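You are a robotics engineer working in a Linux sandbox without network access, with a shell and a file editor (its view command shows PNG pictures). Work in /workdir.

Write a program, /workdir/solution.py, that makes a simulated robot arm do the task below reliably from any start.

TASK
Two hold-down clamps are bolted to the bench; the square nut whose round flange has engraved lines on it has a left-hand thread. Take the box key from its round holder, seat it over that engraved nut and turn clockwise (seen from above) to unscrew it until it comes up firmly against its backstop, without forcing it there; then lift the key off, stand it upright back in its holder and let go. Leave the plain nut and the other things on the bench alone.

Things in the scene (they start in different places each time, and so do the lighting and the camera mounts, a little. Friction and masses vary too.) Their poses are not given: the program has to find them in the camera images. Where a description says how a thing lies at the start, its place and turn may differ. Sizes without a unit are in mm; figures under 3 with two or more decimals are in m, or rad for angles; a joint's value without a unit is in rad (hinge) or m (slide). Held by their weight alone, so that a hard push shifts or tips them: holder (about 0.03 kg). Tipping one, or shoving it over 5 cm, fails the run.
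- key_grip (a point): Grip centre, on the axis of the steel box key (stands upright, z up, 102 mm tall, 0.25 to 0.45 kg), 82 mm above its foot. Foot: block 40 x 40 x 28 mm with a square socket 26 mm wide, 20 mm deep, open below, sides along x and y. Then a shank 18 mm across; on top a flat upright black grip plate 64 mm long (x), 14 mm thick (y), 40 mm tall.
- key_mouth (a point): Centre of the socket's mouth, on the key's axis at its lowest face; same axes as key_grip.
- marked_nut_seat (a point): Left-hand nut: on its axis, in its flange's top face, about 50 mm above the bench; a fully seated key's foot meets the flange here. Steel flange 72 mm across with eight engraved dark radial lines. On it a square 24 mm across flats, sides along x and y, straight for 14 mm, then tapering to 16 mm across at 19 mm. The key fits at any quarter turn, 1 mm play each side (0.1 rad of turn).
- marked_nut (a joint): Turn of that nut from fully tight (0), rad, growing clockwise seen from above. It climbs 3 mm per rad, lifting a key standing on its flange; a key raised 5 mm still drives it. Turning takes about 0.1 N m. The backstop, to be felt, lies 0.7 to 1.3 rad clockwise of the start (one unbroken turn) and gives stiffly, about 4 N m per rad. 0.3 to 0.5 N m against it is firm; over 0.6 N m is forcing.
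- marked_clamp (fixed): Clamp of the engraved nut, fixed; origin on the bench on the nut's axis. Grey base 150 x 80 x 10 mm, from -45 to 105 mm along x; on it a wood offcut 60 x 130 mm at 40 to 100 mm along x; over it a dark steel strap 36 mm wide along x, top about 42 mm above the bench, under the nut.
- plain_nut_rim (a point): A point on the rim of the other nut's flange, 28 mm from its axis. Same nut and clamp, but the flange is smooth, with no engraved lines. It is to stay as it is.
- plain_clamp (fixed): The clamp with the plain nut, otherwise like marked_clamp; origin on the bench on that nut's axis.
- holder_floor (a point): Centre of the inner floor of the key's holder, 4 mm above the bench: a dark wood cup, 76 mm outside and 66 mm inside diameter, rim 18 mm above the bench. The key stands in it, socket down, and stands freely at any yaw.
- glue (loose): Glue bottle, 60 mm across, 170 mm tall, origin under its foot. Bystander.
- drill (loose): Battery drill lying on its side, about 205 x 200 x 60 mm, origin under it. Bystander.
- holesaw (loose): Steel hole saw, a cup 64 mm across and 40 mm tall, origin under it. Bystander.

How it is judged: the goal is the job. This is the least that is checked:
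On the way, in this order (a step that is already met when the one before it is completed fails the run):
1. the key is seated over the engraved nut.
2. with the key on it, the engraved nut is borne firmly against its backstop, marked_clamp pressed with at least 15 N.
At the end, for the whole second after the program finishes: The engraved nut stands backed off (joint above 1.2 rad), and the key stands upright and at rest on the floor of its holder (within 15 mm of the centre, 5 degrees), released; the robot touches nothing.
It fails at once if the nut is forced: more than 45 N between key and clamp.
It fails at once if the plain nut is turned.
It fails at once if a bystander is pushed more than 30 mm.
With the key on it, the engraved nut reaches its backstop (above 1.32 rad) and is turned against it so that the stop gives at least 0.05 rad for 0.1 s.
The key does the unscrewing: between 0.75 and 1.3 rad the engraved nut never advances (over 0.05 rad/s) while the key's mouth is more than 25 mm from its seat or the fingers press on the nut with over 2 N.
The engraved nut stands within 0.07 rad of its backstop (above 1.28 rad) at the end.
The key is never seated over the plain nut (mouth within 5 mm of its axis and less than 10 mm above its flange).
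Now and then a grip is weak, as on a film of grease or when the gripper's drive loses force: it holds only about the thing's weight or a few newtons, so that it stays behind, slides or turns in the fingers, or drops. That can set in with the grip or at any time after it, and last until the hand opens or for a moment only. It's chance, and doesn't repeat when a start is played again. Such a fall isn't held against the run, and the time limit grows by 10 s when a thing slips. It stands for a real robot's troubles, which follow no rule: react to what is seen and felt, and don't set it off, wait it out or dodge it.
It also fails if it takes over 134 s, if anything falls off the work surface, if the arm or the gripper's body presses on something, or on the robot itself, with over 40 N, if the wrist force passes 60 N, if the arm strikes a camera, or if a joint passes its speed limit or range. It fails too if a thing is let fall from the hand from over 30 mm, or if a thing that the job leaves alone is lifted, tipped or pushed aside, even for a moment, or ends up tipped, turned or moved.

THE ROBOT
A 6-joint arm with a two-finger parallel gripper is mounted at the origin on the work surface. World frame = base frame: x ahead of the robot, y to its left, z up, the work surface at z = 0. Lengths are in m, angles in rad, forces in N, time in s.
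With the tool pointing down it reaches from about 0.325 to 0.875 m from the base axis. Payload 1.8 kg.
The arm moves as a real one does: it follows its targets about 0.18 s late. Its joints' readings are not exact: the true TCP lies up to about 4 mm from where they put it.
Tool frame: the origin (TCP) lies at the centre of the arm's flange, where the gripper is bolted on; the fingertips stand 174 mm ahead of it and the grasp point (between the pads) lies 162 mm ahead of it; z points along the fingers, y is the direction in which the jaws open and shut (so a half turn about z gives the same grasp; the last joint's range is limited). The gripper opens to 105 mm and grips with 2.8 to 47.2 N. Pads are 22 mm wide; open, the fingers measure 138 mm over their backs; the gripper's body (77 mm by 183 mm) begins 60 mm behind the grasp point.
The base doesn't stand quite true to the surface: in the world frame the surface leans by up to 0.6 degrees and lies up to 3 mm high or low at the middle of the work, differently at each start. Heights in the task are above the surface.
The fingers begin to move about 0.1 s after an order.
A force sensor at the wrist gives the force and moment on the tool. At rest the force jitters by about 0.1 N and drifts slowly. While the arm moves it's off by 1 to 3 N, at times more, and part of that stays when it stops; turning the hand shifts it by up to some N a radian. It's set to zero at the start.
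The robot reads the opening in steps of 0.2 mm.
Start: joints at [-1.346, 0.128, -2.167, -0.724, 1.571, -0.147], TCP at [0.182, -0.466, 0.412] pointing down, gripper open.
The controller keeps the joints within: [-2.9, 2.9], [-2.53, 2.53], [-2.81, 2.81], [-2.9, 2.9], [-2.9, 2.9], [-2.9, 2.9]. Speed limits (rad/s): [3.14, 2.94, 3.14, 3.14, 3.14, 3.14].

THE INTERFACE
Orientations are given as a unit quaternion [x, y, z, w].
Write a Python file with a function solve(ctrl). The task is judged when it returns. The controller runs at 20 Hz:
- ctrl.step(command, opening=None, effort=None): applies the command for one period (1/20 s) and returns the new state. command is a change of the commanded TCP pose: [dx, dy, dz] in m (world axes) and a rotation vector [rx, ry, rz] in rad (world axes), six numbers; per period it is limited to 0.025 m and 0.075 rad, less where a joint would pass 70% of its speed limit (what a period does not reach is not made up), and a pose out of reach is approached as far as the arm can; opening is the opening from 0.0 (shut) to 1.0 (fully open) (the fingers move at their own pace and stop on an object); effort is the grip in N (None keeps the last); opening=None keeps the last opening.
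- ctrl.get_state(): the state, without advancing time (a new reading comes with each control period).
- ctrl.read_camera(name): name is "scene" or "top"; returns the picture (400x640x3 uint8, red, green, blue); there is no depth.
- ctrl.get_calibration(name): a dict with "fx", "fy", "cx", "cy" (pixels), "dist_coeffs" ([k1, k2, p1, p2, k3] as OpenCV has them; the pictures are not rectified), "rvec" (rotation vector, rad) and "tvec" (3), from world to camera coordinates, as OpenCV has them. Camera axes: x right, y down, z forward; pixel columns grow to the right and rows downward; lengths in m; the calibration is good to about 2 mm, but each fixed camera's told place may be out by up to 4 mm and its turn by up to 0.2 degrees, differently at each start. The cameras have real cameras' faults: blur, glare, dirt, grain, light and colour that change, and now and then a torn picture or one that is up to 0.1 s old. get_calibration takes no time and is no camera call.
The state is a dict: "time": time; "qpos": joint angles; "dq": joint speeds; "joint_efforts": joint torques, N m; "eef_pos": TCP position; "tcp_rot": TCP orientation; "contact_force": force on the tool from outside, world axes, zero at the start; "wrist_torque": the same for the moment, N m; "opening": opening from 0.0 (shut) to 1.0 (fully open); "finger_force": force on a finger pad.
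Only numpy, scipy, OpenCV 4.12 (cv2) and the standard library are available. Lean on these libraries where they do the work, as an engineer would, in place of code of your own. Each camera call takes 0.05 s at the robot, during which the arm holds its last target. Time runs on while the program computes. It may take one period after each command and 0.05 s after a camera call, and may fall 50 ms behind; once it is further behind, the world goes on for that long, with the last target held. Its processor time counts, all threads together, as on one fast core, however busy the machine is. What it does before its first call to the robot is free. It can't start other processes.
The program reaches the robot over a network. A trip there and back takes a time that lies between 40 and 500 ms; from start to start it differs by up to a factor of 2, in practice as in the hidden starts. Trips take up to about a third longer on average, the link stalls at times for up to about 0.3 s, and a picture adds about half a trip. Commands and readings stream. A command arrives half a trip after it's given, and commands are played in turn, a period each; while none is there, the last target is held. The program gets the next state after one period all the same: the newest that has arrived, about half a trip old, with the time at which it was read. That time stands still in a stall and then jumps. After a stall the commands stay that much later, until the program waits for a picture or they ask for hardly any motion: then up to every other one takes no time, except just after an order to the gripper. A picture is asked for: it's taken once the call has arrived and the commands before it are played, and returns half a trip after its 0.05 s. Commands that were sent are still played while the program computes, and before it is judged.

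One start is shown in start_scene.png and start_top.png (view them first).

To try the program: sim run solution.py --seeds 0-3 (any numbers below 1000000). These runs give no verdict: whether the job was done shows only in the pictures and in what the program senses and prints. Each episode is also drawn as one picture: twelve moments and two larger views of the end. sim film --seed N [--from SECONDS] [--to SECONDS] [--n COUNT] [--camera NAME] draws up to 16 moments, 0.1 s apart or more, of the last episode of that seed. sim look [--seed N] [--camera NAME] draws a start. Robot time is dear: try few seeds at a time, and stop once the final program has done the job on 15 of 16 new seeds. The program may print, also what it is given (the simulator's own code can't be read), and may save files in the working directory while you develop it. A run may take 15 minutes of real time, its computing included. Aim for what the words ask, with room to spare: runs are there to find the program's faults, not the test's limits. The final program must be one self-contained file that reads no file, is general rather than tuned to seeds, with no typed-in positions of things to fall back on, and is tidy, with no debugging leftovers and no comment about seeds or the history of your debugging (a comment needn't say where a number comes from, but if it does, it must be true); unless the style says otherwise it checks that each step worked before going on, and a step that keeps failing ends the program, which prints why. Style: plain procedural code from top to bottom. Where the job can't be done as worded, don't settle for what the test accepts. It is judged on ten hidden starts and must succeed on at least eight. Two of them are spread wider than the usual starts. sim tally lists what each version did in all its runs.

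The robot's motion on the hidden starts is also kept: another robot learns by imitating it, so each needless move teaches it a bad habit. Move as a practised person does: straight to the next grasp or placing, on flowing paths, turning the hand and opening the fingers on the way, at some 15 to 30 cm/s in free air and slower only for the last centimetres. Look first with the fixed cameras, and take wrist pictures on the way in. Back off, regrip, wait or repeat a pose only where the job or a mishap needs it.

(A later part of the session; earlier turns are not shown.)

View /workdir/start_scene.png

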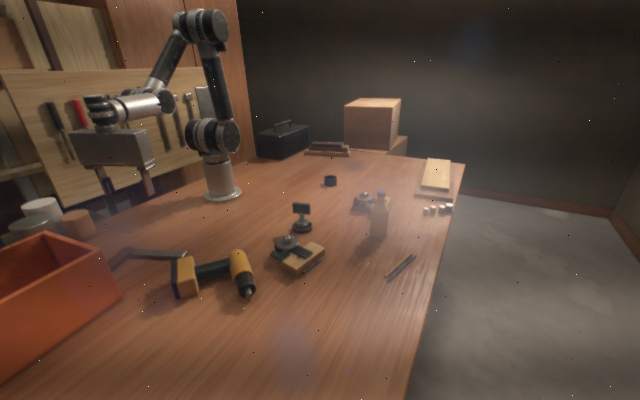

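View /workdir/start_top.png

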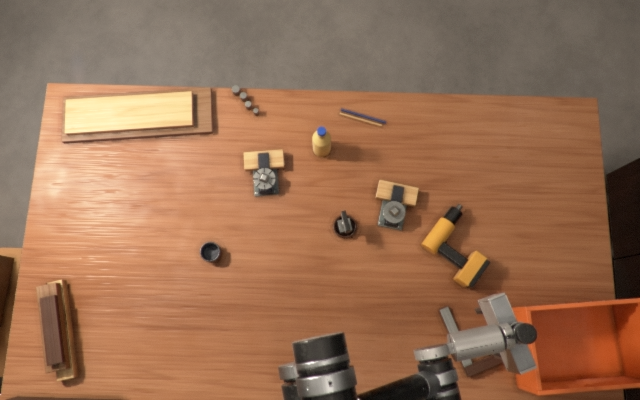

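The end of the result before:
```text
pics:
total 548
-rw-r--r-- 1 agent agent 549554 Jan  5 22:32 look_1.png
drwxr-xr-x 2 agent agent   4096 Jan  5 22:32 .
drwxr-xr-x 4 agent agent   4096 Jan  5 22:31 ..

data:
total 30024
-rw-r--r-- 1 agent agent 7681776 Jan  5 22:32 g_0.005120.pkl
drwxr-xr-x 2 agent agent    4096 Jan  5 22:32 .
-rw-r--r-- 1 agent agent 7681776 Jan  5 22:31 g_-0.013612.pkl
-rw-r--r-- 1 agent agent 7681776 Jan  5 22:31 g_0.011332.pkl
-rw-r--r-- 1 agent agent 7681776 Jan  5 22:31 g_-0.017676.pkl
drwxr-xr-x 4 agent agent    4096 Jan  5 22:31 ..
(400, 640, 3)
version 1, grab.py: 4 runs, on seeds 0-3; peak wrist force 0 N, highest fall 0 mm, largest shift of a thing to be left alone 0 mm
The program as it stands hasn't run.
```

```bash
cd /workdir; cd data; mv g_-0.017676.pkl s0.pkl; mv g_0.005120.pkl s1.pkl; mv g_0.011332.pkl s2.pkl; mv g_-0.013612.pkl s3.pkl; cd ..
cat > v.py <<'E'
import pickle,cv2,numpy as np
rows=[];rows2=[]
for s in range(4):
    d=pickle.load(open(f'data/s{s}.pkl','rb'))
    for n in('top','scene'):
        c=d['cal'][n];R=cv2.Rodrigues(c['rvec'])[0];print(n,-R.T@c['tvec'])
    a=d['top'][0][110:290,190:470];b=d['scene'][0][165:285,240:427]
    rows.append(cv2.resize(a,(980,630),interpolation=cv2.INTER_CUBIC));rows2.append(cv2.resize(b,(980,630),interpolation=cv2.INTER_CUBIC))
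cv2.imwrite('a.png',np.vstack([np.hstack(rows[:2]),np.hstack(rows[2:])])[...,::-1])
cv2.imwrite('b.png',np.vstack([np.hstack(rows2[:2]),np.hstack(rows2[2:])])[...,::-1])
E
python3 v.py
```

View /workdir/a.png

View /workdir/b.png

```text
top [ 0.20048469 -0.03382724  1.61977721]
scene [ 0.98976168 -0.82199381  0.55606496]
top [ 0.19876628 -0.01409441  1.6424533 ]
scene [ 0.99588916 -0.84060031  0.51798482]
top [ 0.19195772 -0.00847718  1.64173804]
scene [ 1.00865409 -0.81810788  0.54038388]
top [ 0.19181557 -0.01873092  1.63850871]
scene [ 1.0027619  -0.83180575  0.54681998]
```

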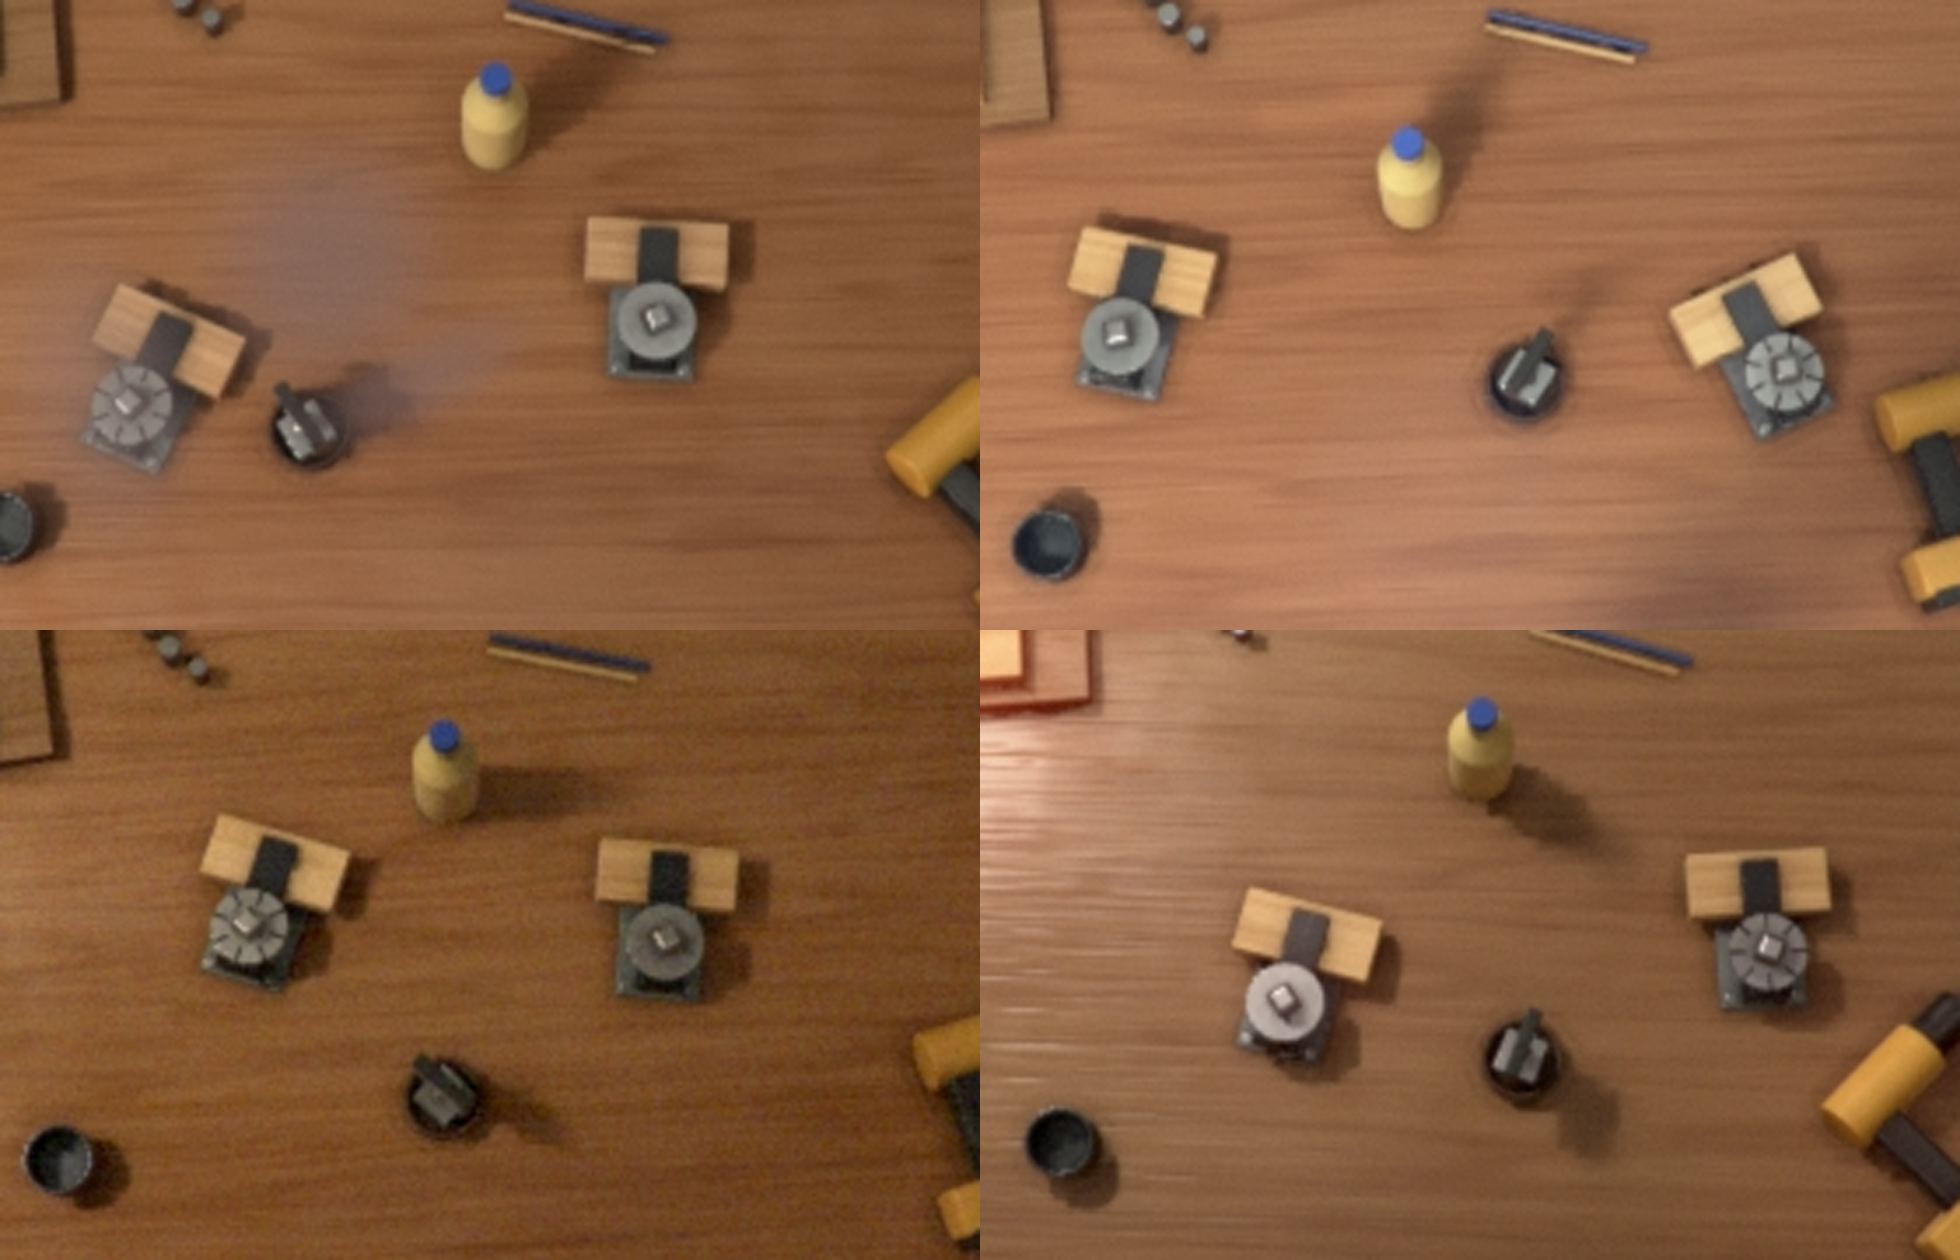

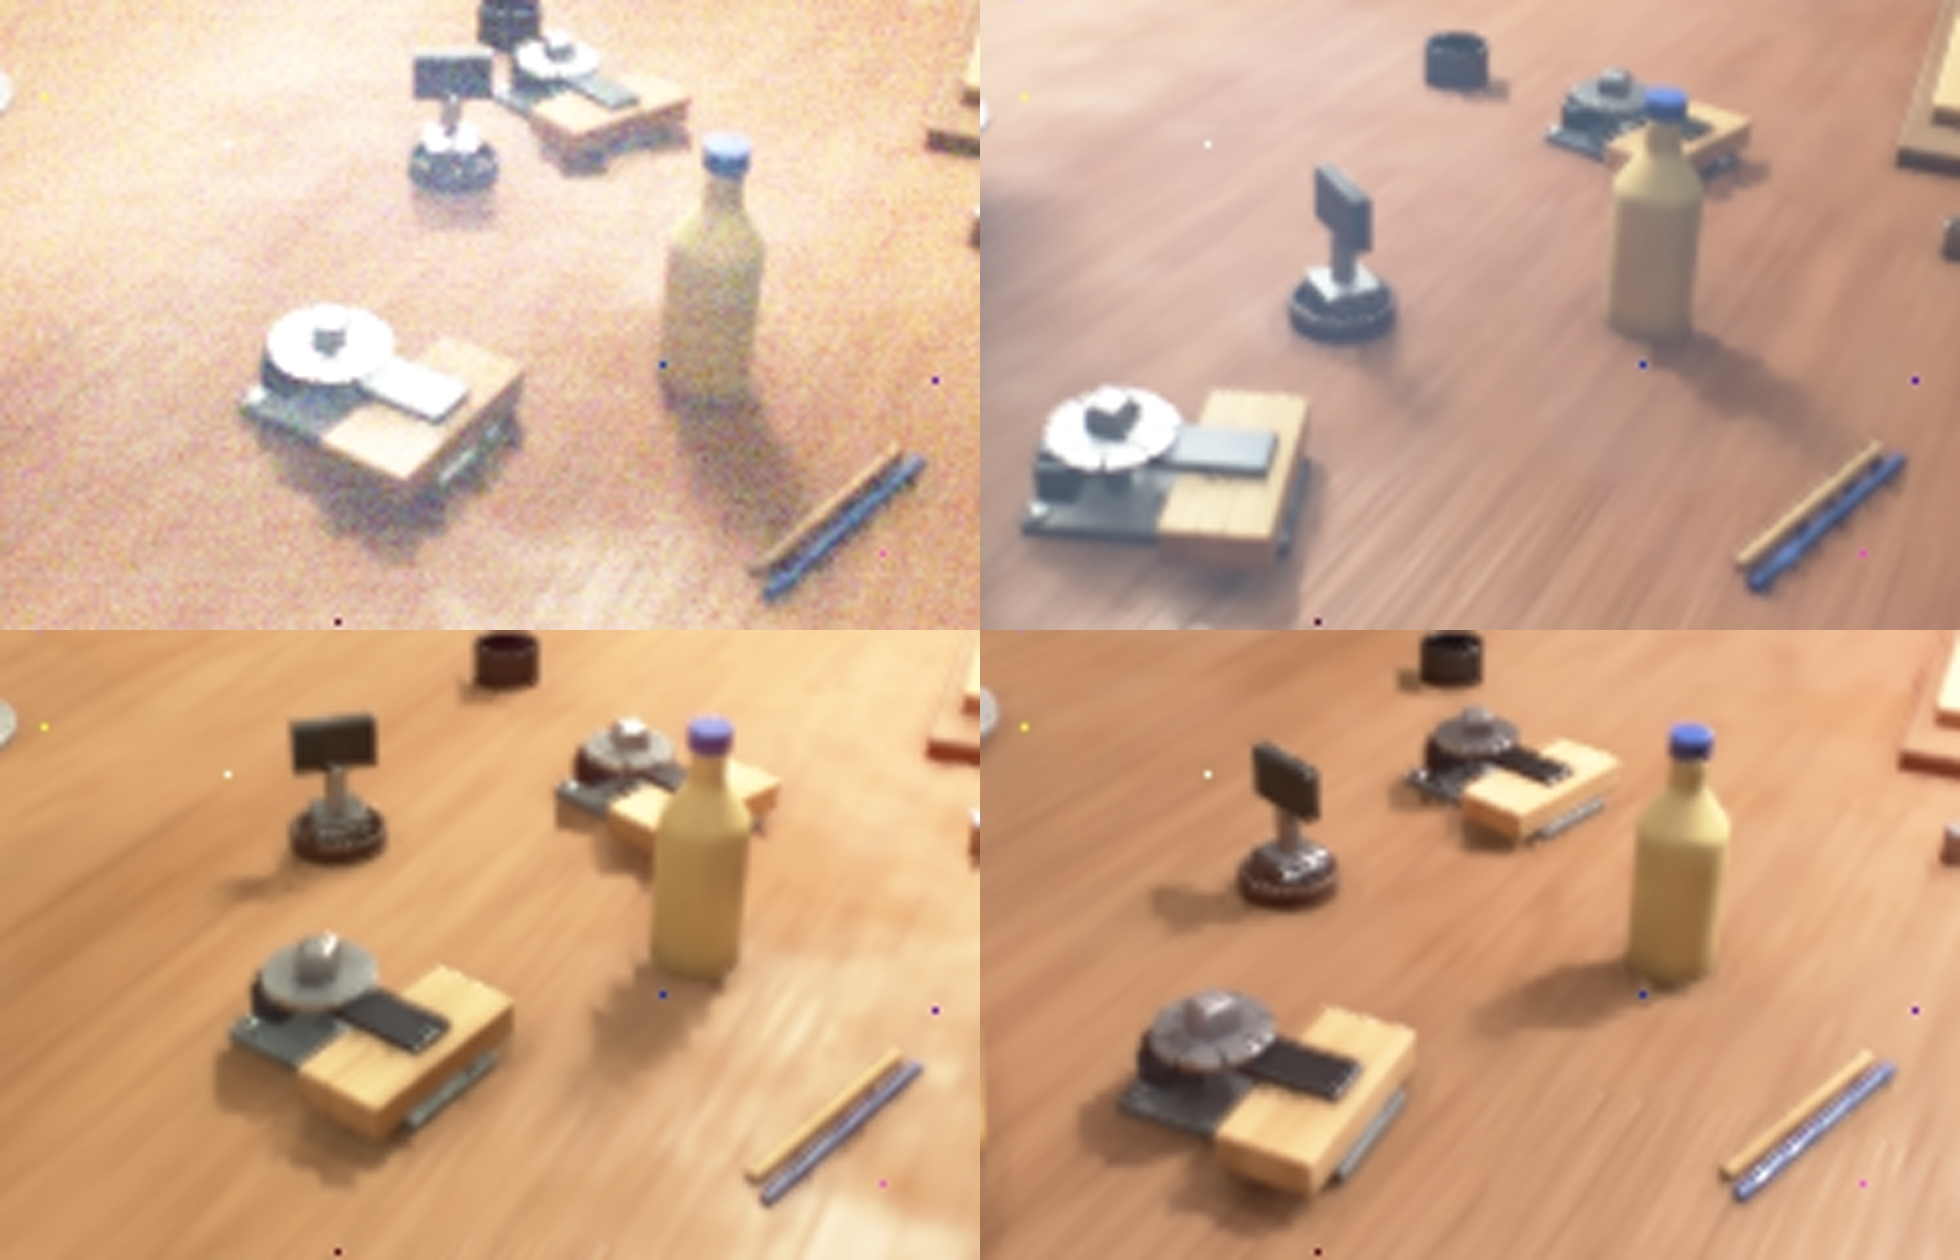

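```bash
cd /workdir; cat > v.py <<'E'
import pickle,cv2,numpy as np
pts={0:[(230,220),(378,195),(278,232)],1:[(232,200),(412,208),(346,218)],2:[(265,188),(380,192),(316,243)],3:[(282,208),(413,195),(345,232)]}
sp={0:(312,240),1:(276,257),2:(312,243),3:(295,252)}
rows=[]
for s in range(4):
    d=pickle.load(open(f'data/s{s}.pkl','rb'))
    m=np.mean(d['top'],0); print(np.std(np.array(d['top'],float),0).mean(), [x.mean().round(1) for x in d['top']],[np.round(cv2.phaseCorrelate(x.mean(2),m.mean(2))[0],2) for x in d['top']])
    r=[cv2.resize(m[y-32:y+32,x-32:x+32],(448,448),interpolation=cv2.INTER_LANCZOS4) for x,y in pts[s]]
    r=[255*(np.clip(x,0,255)/255)**.7 for x in r]
    m=np.mean(d['scene'],0);x,y=sp[s]
    r.append(cv2.resize(m[y-32:y+32,x-32:x+32],(448,448),interpolation=cv2.INTER_LANCZOS4))
    rows.append(np.hstack(r))
cv2.imwrite('a.png',np.clip(np.vstack(rows),0,255).astype('u1')[...,::-1])
E
python3 v.py
```

View /workdir/a.png

```text
1.56431596072475 [np.float64(92.5), np.float64(95.4), np.float64(95.4), np.float64(95.4), np.float64(95.4)] [array([ 0.01, -0.01]), array([-0.01,  0.01]), array([-0.01, -0.01]), array([0.01, 0.01]), array([-0.,  0.])]
3.2115289080074834 [np.float64(101.0), np.float64(102.6), np.float64(104.5), np.float64(109.9), np.float64(104.5)] [array([ 0., -0.]), array([0.  , 0.01]), array([-0., -0.]), array([-0.  , -0.01]), array([0.  , 0.01])]
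3.3466948964059338 [np.float64(75.4), np.float64(75.2), np.float64(74.3), np.float64(72.3), np.float64(73.5)] [array([-0.  , -0.01]), array([-0.01,  0.01]), array([0.02, 0.  ]), array([-0.01, -0.  ]), array([-0.01,  0.01])]
4.368795480479379 [np.float64(83.8), np.float64(91.5), np.float64(79.3), np.float64(84.2), np.float64(87.9)] [array([-0.01,  0.  ]), array([-0.  , -0.01]), array([-0.,  0.]), array([0.01, 0.01]), array([ 0.01, -0.01])]
```

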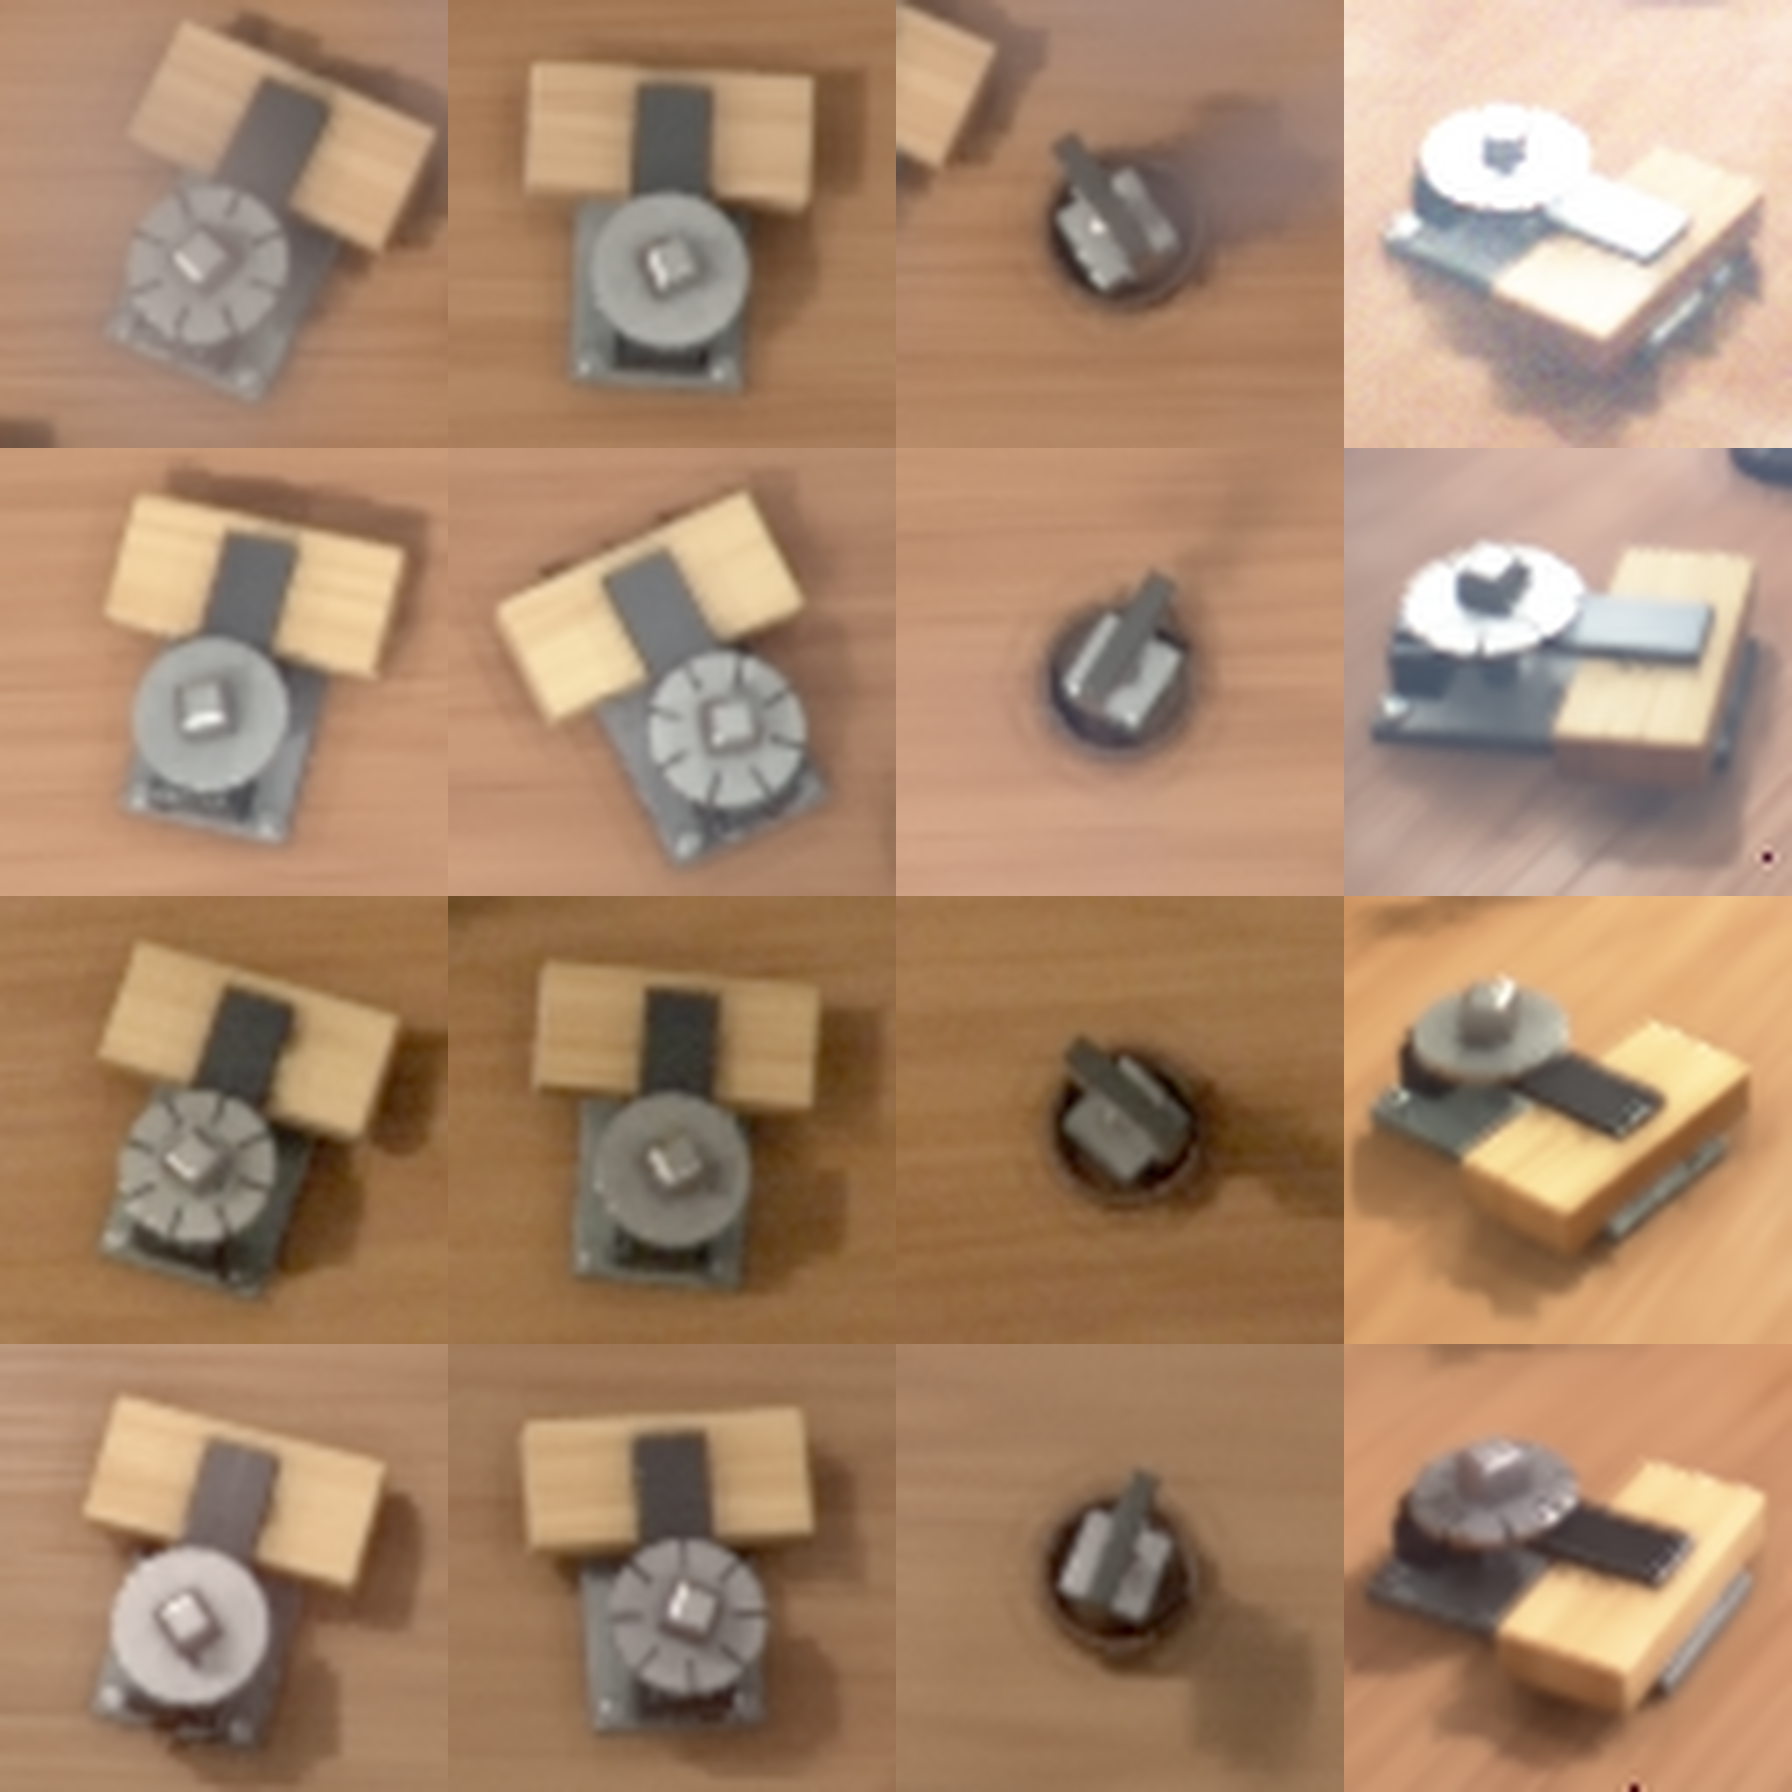

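```bash
cd /workdir; cat > vis.py <<'E'
import cv2
import numpy as np
from scipy.spatial.transform import Rotation

MM = 0.001
UP = np.array([0.0, 0.0, 1.0])
FLANGE_Z = 50 * MM          # heights above the bench
FLOOR_Z = 4 * MM

# Rough colours, used only to search; the fine fit solves for each face's colour.
BENCH, WOOD, STEEL, GREY = (150, 98, 62), (205, 155, 90), (130, 122, 112), (72, 70, 64)
BLACK, DARK_WOOD = (48, 44, 40), (40, 25, 20)


# ---------------------------------------------------------------- shapes
# A model is a list of convex solids, lowest first; a solid is (colour, faces).

def turn(yaw):
    return Rotation.from_rotvec(yaw * UP)


def rectangle(x0, x1, half_y, z):
    return np.array([[x0, -half_y, z], [x1, -half_y, z], [x1, half_y, z], [x0, half_y, z]]) * MM


def circle(radius, z):
    a = np.linspace(0, 2 * np.pi, 32, endpoint=False)
    return np.c_[radius * np.cos(a), radius * np.sin(a), np.full(32, z)] * MM


def frustum(colour, low, high):
    sides = [np.array([low[i - 1], low[i], high[i], high[i - 1]]) for i in range(4)]
    return [(colour, face) for face in sides + [low[::-1], high]]


def box(colour, x0, x1, half_y, z0, z1):
    return frustum(colour, rectangle(x0, x1, half_y, z0), rectangle(x0, x1, half_y, z1))


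def cylinder(colour, radius, z0, z1):
    return [(colour, np.vstack([circle(radius, z0), circle(radius, z1)])), (colour, circle(radius, z1))]


def placed(faces, position, rotation):
    matrix = rotation.as_matrix()
    return [(colour, points @ matrix.T + position) for colour, points in faces]


KEY = box(STEEL, -20, 20, 20, 0, 28) + cylinder(GREY, 9, 28, 62) + box(BLACK, -32, 32, 7, 62, 102)
HOLDER = cylinder(DARK_WOOD, 38, 0, 18) + [(DARK_WOOD, circle(33, 18))]
CLAMP = (box(GREY, -45, 105, 40, 0, 10) + box(BLACK, -42, -26, 22, 10, 34) + box(WOOD, 40, 100, 65, 10, 34)
         + box(BLACK, -40, 88, 18, 34, 42) + cylinder(STEEL, 36, 46, 50))
SQUARE = (box(GREY, -12, 12, 12, 50, 64)
          + frustum(STEEL, rectangle(-12, 12, 12, 64), rectangle(-8, 8, 8, 69)))


def standing(faces, pose, z=0.0):
    """The faces of a thing that stands at pose = (x, y, yaw)."""
    return placed(faces, [pose[0], pose[1], z], turn(pose[2]))


def clamp_model(pose):
    return standing(CLAMP + cylinder(STEEL, 13, 50, 68), pose)


def key_in_holder_model(pose):
    """pose = (x, y, yaw) of the key, then the holder's offset from it, if any."""
    offset = np.r_[pose[3:], 0.0] if len(pose) > 3 else 0.0
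    return standing(HOLDER, pose[:3] + offset) + standing(KEY, pose, FLOOR_Z)


# ---------------------------------------------------------------- vision

def project(cam, points):
    local = points @ cam["R"].T + cam["tvec"]
    xy = local[:, :2] / local[:, 2:]
    r2 = (xy ** 2).sum(1, keepdims=True)
    k1, k2 = cam["dist_coeffs"][:2]
    return xy * (1 + k1 * r2 + k2 * r2 ** 2) * [cam["fx"], cam["fy"]] + [cam["cx"], cam["cy"]]


def back_project(cam, pixel, z):
    ray = cam["R"].T @ [(pixel[0] - cam["cx"]) / cam["fx"], (pixel[1] - cam["cy"]) / cam["fy"], 1]
    eye = -cam["R"].T @ cam["tvec"]
    return eye + ray * (z - eye[2]) / ray[2]


def window(cam, faces, margin):
    """Corners of the part of the picture in which the faces lie."""
    pixels = project(cam, np.vstack([points for _, points in faces]))
    size = np.array(cam["image"].shape[1::-1])
    low = np.clip(pixels.min(0) - margin, 0, size - 2).astype(int)
    return low, np.clip(pixels.max(0) + margin + 2, low + 2, size).astype(int)


def crop(image, low, high):
    return image[low[1]:high[1], low[0]:high[0]]


def coverage(cam, faces, low, high, fine):
    """Share of each pixel that the background (layer 0) and each face take up."""
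    width, height = high - low
    labels = np.zeros((height * fine, width * fine), np.uint8)
    pixels = (project(cam, np.vstack([points for _, points in faces])) - low + 0.5) * fine - 0.5
    ends = np.cumsum([len(points) for _, points in faces])
    for label, outline in enumerate(np.split(np.round(pixels * 16).astype(np.int32), ends[:-1]), 1):
        if len(outline) > 4 or cv2.contourArea(outline, oriented=True) < 0:
            cv2.fillConvexPoly(labels, cv2.convexHull(outline), label, shift=4)
    layers = len(faces) + 1
    cell = (np.arange(height * fine)[:, None] // fine * width + np.arange(width * fine) // fine) * layers
    counts = np.bincount((cell + labels).ravel(), minlength=height * width * layers)
    shares = counts.reshape(height, width, layers).astype(np.float32) / fine ** 2
    return cv2.GaussianBlur(shares, (3, 3), 0.6)


def features(image):
    """Warmth of colour and brightness, as logarithms so that the lighting only offsets them."""
    log = np.log(image.astype(np.float32) + 15)
    return np.dstack([1.5 * (log[..., 0] - log[..., 2]), log[..., 1]])


def match(cam, model, pose, radius):
    """Correlation of the picture with the drawn model for shifts up to radius; also the first shift."""
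    faces = model(pose)
    low, high = window(cam, faces, 4)
    drawn = coverage(cam, faces, low, high, 2) @ np.float32([BENCH] + [colour for colour, _ in faces])
    start, end = window(cam, faces, 4 + radius)
    scores = cv2.matchTemplate(crop(cam["features"], start, end), features(drawn), cv2.TM_CCOEFF_NORMED)
    return scores, start - low


def shifted(cam, pose, shift):
    pixel = project(cam, np.array([[pose[0], pose[1], 0.03]]))[0]
    return np.r_[back_project(cam, pixel + shift, 0.03)[:2], pose[2:]]


def best_turn(cam, model, place, yaws):
    """(score, pose) of the model's best match close to a place."""
    found = []
    for yaw in yaws:
        pose = np.r_[place[:2], yaw]
        scores, first = match(cam, model, pose, 6)
        _, score, _, peak = cv2.minMaxLoc(scores)
        found.append((score, shifted(cam, pose, first + peak)))
    return max(found, key=lambda item: item[0])


def search(cam, model, yaws, count):
    """(score, pose) of the best separate matches within the arm's reach, best first."""
    middle = back_project(cam, (cam["cx"], cam["cy"]), 0.0)
    peaks = []
    for yaw in yaws[::2]:
        pose = np.r_[middle[:2], yaw]
        scores, first = match(cam, model, pose, 200)
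        rows, columns = np.nonzero((scores == cv2.dilate(scores, np.ones((15, 15)))) & (scores > 0.3))
        peaks += [(scores[r, c], shifted(cam, pose, first + (c, r))) for r, c in zip(rows, columns)]
    places = []
    for _, pose in sorted(peaks, key=lambda item: -item[0]):
        if 0.3 < np.hypot(*pose[:2]) < 0.9 and all(np.hypot(*(pose - p)[:2]) > 0.07 for p in places):
            places.append(pose)
            if len(places) == count:
                break
    return sorted((best_turn(cam, model, place, yaws) for place in places), key=lambda item: -item[0])


def misfit(cam, faces, low, high):
    """What is left of the picture when each face is given the colour that suits it best."""
    shares = coverage(cam, faces, low, high, 6)
    v, u = np.mgrid[-1:1:shares.shape[0] * 1j, -1:1:shares.shape[1] * 1j]
    basis = np.dstack([shares, shares[..., 0] * u, shares[..., 0] * v]).reshape(u.size, -1)
    seen = np.sqrt(crop(cam["image"], low, high)).reshape(-1, 3)
    seen = seen - 0.6 * seen.mean(1, keepdims=True)      # shadows change brightness more than hue
    colours = np.linalg.solve(basis.T @ basis + 1e-3 * np.eye(basis.shape[1]), basis.T @ seen)
    return seen - basis @ colours


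def fit(cams, model, pose, steps):
    """Gauss-Newton fit of the drawn model to the pictures; steps are the parameters' probe sizes."""
    windows = [window(cam, model(pose), 3) for cam in cams]

    def residual(p):
        left = np.vstack([misfit(cam, model(p), *corners) for cam, corners in zip(cams, windows)])
        return (left / (1 + (left ** 2).sum(1, keepdims=True) / 0.3) ** 0.25).ravel()

    for _ in range(8):
        jacobian = np.array([residual(pose + d) - residual(pose - d) for d in np.diag(steps)]).T / 2
        change = np.clip(np.linalg.lstsq(jacobian, -residual(pose), rcond=None)[0], -4, 4)
        pose = pose + change * steps
        if np.abs(change).max() < 0.15:
            break
    return pose


def engraving(cam, pose):
    """Contrast of an eightfold pattern on the flange, and the direction of one dark line."""
    radius, angle = np.meshgrid(np.arange(22, 32, 1.5) * MM, np.linspace(0, 2 * np.pi, 96, endpoint=False))
    ring = np.c_[(radius * np.cos(angle)).ravel(), (radius * np.sin(angle)).ravel(), np.zeros(angle.size)]
    pixels = project(cam, ring + [pose[0], pose[1], FLANGE_Z]).astype(np.float32).reshape(*angle.shape, 2)
    grey = cv2.remap(cam["image"].mean(2), pixels, None, cv2.INTER_CUBIC)
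    wave = -np.mean(grey * np.exp(8j * angle)) / grey.mean()
    return abs(wave), np.angle(wave) / 8
E
cat > tv.py <<'E'
from vis import *
import pickle,sys,time,glob
cv2.setNumThreads(1)
def mk(d,n,k=2):
    c=dict(d['cal'][n]);c['R']=cv2.Rodrigues(c['rvec'])[0];c['image']=np.mean(d[n][:k],0).astype('f4');c['features']=features(c['image']);return c
def over(cam,faces):
    lo,hi=window(cam,faces,4);m=(lo+hi)//2;lo=m-32;hi=m+32
    im=cv2.resize(crop(cam['image'],lo,hi),None,fx=5,fy=5,interpolation=cv2.INTER_CUBIC).clip(0,255).astype('u1')
    for c,p in faces:
        o=np.round(((project(cam,p)-lo+.5)*5-.5)*16).astype('i4')
        if len(o)>4 or cv2.contourArea(o,True)<0: cv2.polylines(im,[cv2.convexHull(o)],True,(0,255,0),1,cv2.LINE_8,4)
    return im
np.set_printoptions(precision=4,suppress=True,linewidth=150)
if __name__=='__main__':
  rows=[]
  for s in sys.argv[1:]:
    d=pickle.load(open(f'data/s{s}.pkl','rb'));top=mk(d,'top');sc=mk(d,'scene');t=time.process_time();r=[]
    cl=search(top,clamp_model,np.arange(32)*np.pi/16,3);print(s,[round(x[0],2) for x in cl],time.process_time()-t)
    ks=search(top,key_in_holder_model,np.arange(12)*np.pi/12,4);print([round(x[0],2) for x in ks],time.process_time()-t)
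    for _,p in cl[:2]:
        q=fit([top],clamp_model,p,[.7*MM,.7*MM,.015]);e=engraving(top,q)
        w=window(top,standing(SQUARE,q),2)
        costs=[(misfit(top,standing(CLAMP,q)+standing(SQUARE,[q[0],q[1],e[1]+k*np.pi/16]),*w)**2).sum() for k in range(8)]
        q2=fit([sc],clamp_model,q,[1*MM,1*MM,.02])
        print(q,q-p,np.array(e),np.round(costs,1),'scene',q2-q);r+=[over(top,clamp_model(q)),over(sc,clamp_model(q2))]
    p=np.r_[ks[0][1],0,0];q=fit([top],key_in_holder_model,p,[.7*MM,.7*MM,.03,.7*MM,.7*MM])
    q2=fit([sc],key_in_holder_model,q[:3],[MM,MM,.04])
    print(q,q-p,'scene',q2-q[:3],time.process_time()-t);r+=[over(top,key_in_holder_model(q)),over(sc,key_in_holder_model(q2))]
    rows.append(np.hstack(r))
  cv2.imwrite('a.png',np.vstack(rows)[...,::-1])
E
OPENBLAS_NUM_THREADS=1 python3 tv.py 0 1 2 3
```

View /workdir/a.png

```text
0 [0.85, 0.79, 0.54] 0.439494237
[0.78, 0.77, 0.54, 0.51] 0.567598128
[ 0.5741 -0.1906 -0.0808] [-0.0025  0.0018 -0.0808] [ 0.0033 -0.3294] [55.2 48.2 41.3 35.1 33.7 38.4 45.3 51.9] scene [-0.0068  0.003  -0.0141]
[0.5054 0.2838 5.841 ] [ 0.0009 -0.0016 -0.0495] [0.0441 0.3818] [37.6 34.3 33.6 34.1 36.1 39.1 40.4 39.9] scene [-0.0063  0.0092 -0.0374]
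[ 0.4836  0.1273  0.5893  0.0032 -0.001 ] [-0.0014  0.0015  0.0657  0.0032 -0.001 ] scene [-0.0092  0.0072 -0.0148] 0.9079706110000001
1 [0.88, 0.87, 0.55] 0.4337700629999999
[0.89, 0.78, 0.57, 0.52] 0.569468718
[0.5716 0.2959 6.0298] [-0.0015  0.0007 -0.057 ] [0.0042 0.2129] [43.9 49.2 59.1 67.2 65.6 60.4 51.8 43.6] scene [ 0.0093 -0.0121 -0.0271]
[ 0.517  -0.3113  0.4071] [-0.001  -0.0007  0.0144] [ 0.0691 -0.2826] [87.2 79.7 77.6 78.4 82.6 89.3 93.3 92.3] scene [ 0.0068 -0.0119 -0.0173]
[ 0.5244 -0.0771  2.5463 -0.0008  0.0002] [-0.002   0.0007 -0.0717 -0.0008  0.0002] scene [ 0.0065 -0.012  -0.0564] 0.850526844
2 [0.86, 0.81, 0.48] 0.4286561899999999
[0.8, 0.72, 0.52, 0.42] 0.5508647030000002
[ 0.5778 -0.2027  6.1181] [-0.0007  0.      0.0312] [0.0078 0.2906] [43.6 40.8 47.3 55.9 70.9 68.5 62.6 55. ] scene [-0.0048 -0.0043  0.0069]
[0.6189 0.179  5.9145] [-0.0037 -0.0024  0.024 ] [0.0809 0.37  ] [90.7 83.6 77.5 81.6 88.7 95.8 99.4 99.4] scene [-0.0045  0.     -0.053 ]
[ 0.4517  0.0094  0.7427 -0.0005 -0.0003] [ 0.0007  0.0006 -0.0427 -0.0005 -0.0003] scene [-0.009   0.0029  0.0477] 0.8711648300000001
3 [0.81, 0.72, 0.48] 0.44411473999999984
[0.76, 0.66, 0.51, 0.43] 0.5752676919999997
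[ 0.5629 -0.2858  0.0757] [-0.0022 -0.0027  0.0757] [0.0736 0.0408] [75.  85.1 91.  89.4 82.4 73.5 59.1 63.2] scene [ 0.0029 -0.0038  0.0053]
[0.5052 0.1548 6.0454] [-0.0006 -0.0015 -0.0414] [ 0.0024 -0.2568] [135.6 137.  127.9 103.5  82.6  78.4  97.1 119.6] scene [ 0.0023 -0.009   0.0179]
[ 0.4643 -0.0611  2.829  -0.0015 -0.0025] [-0.0005 -0.0003 -0.0508 -0.0015 -0.0025] scene [ 0.0019 -0.0034 -0.1338] 0.8954034069999999
```

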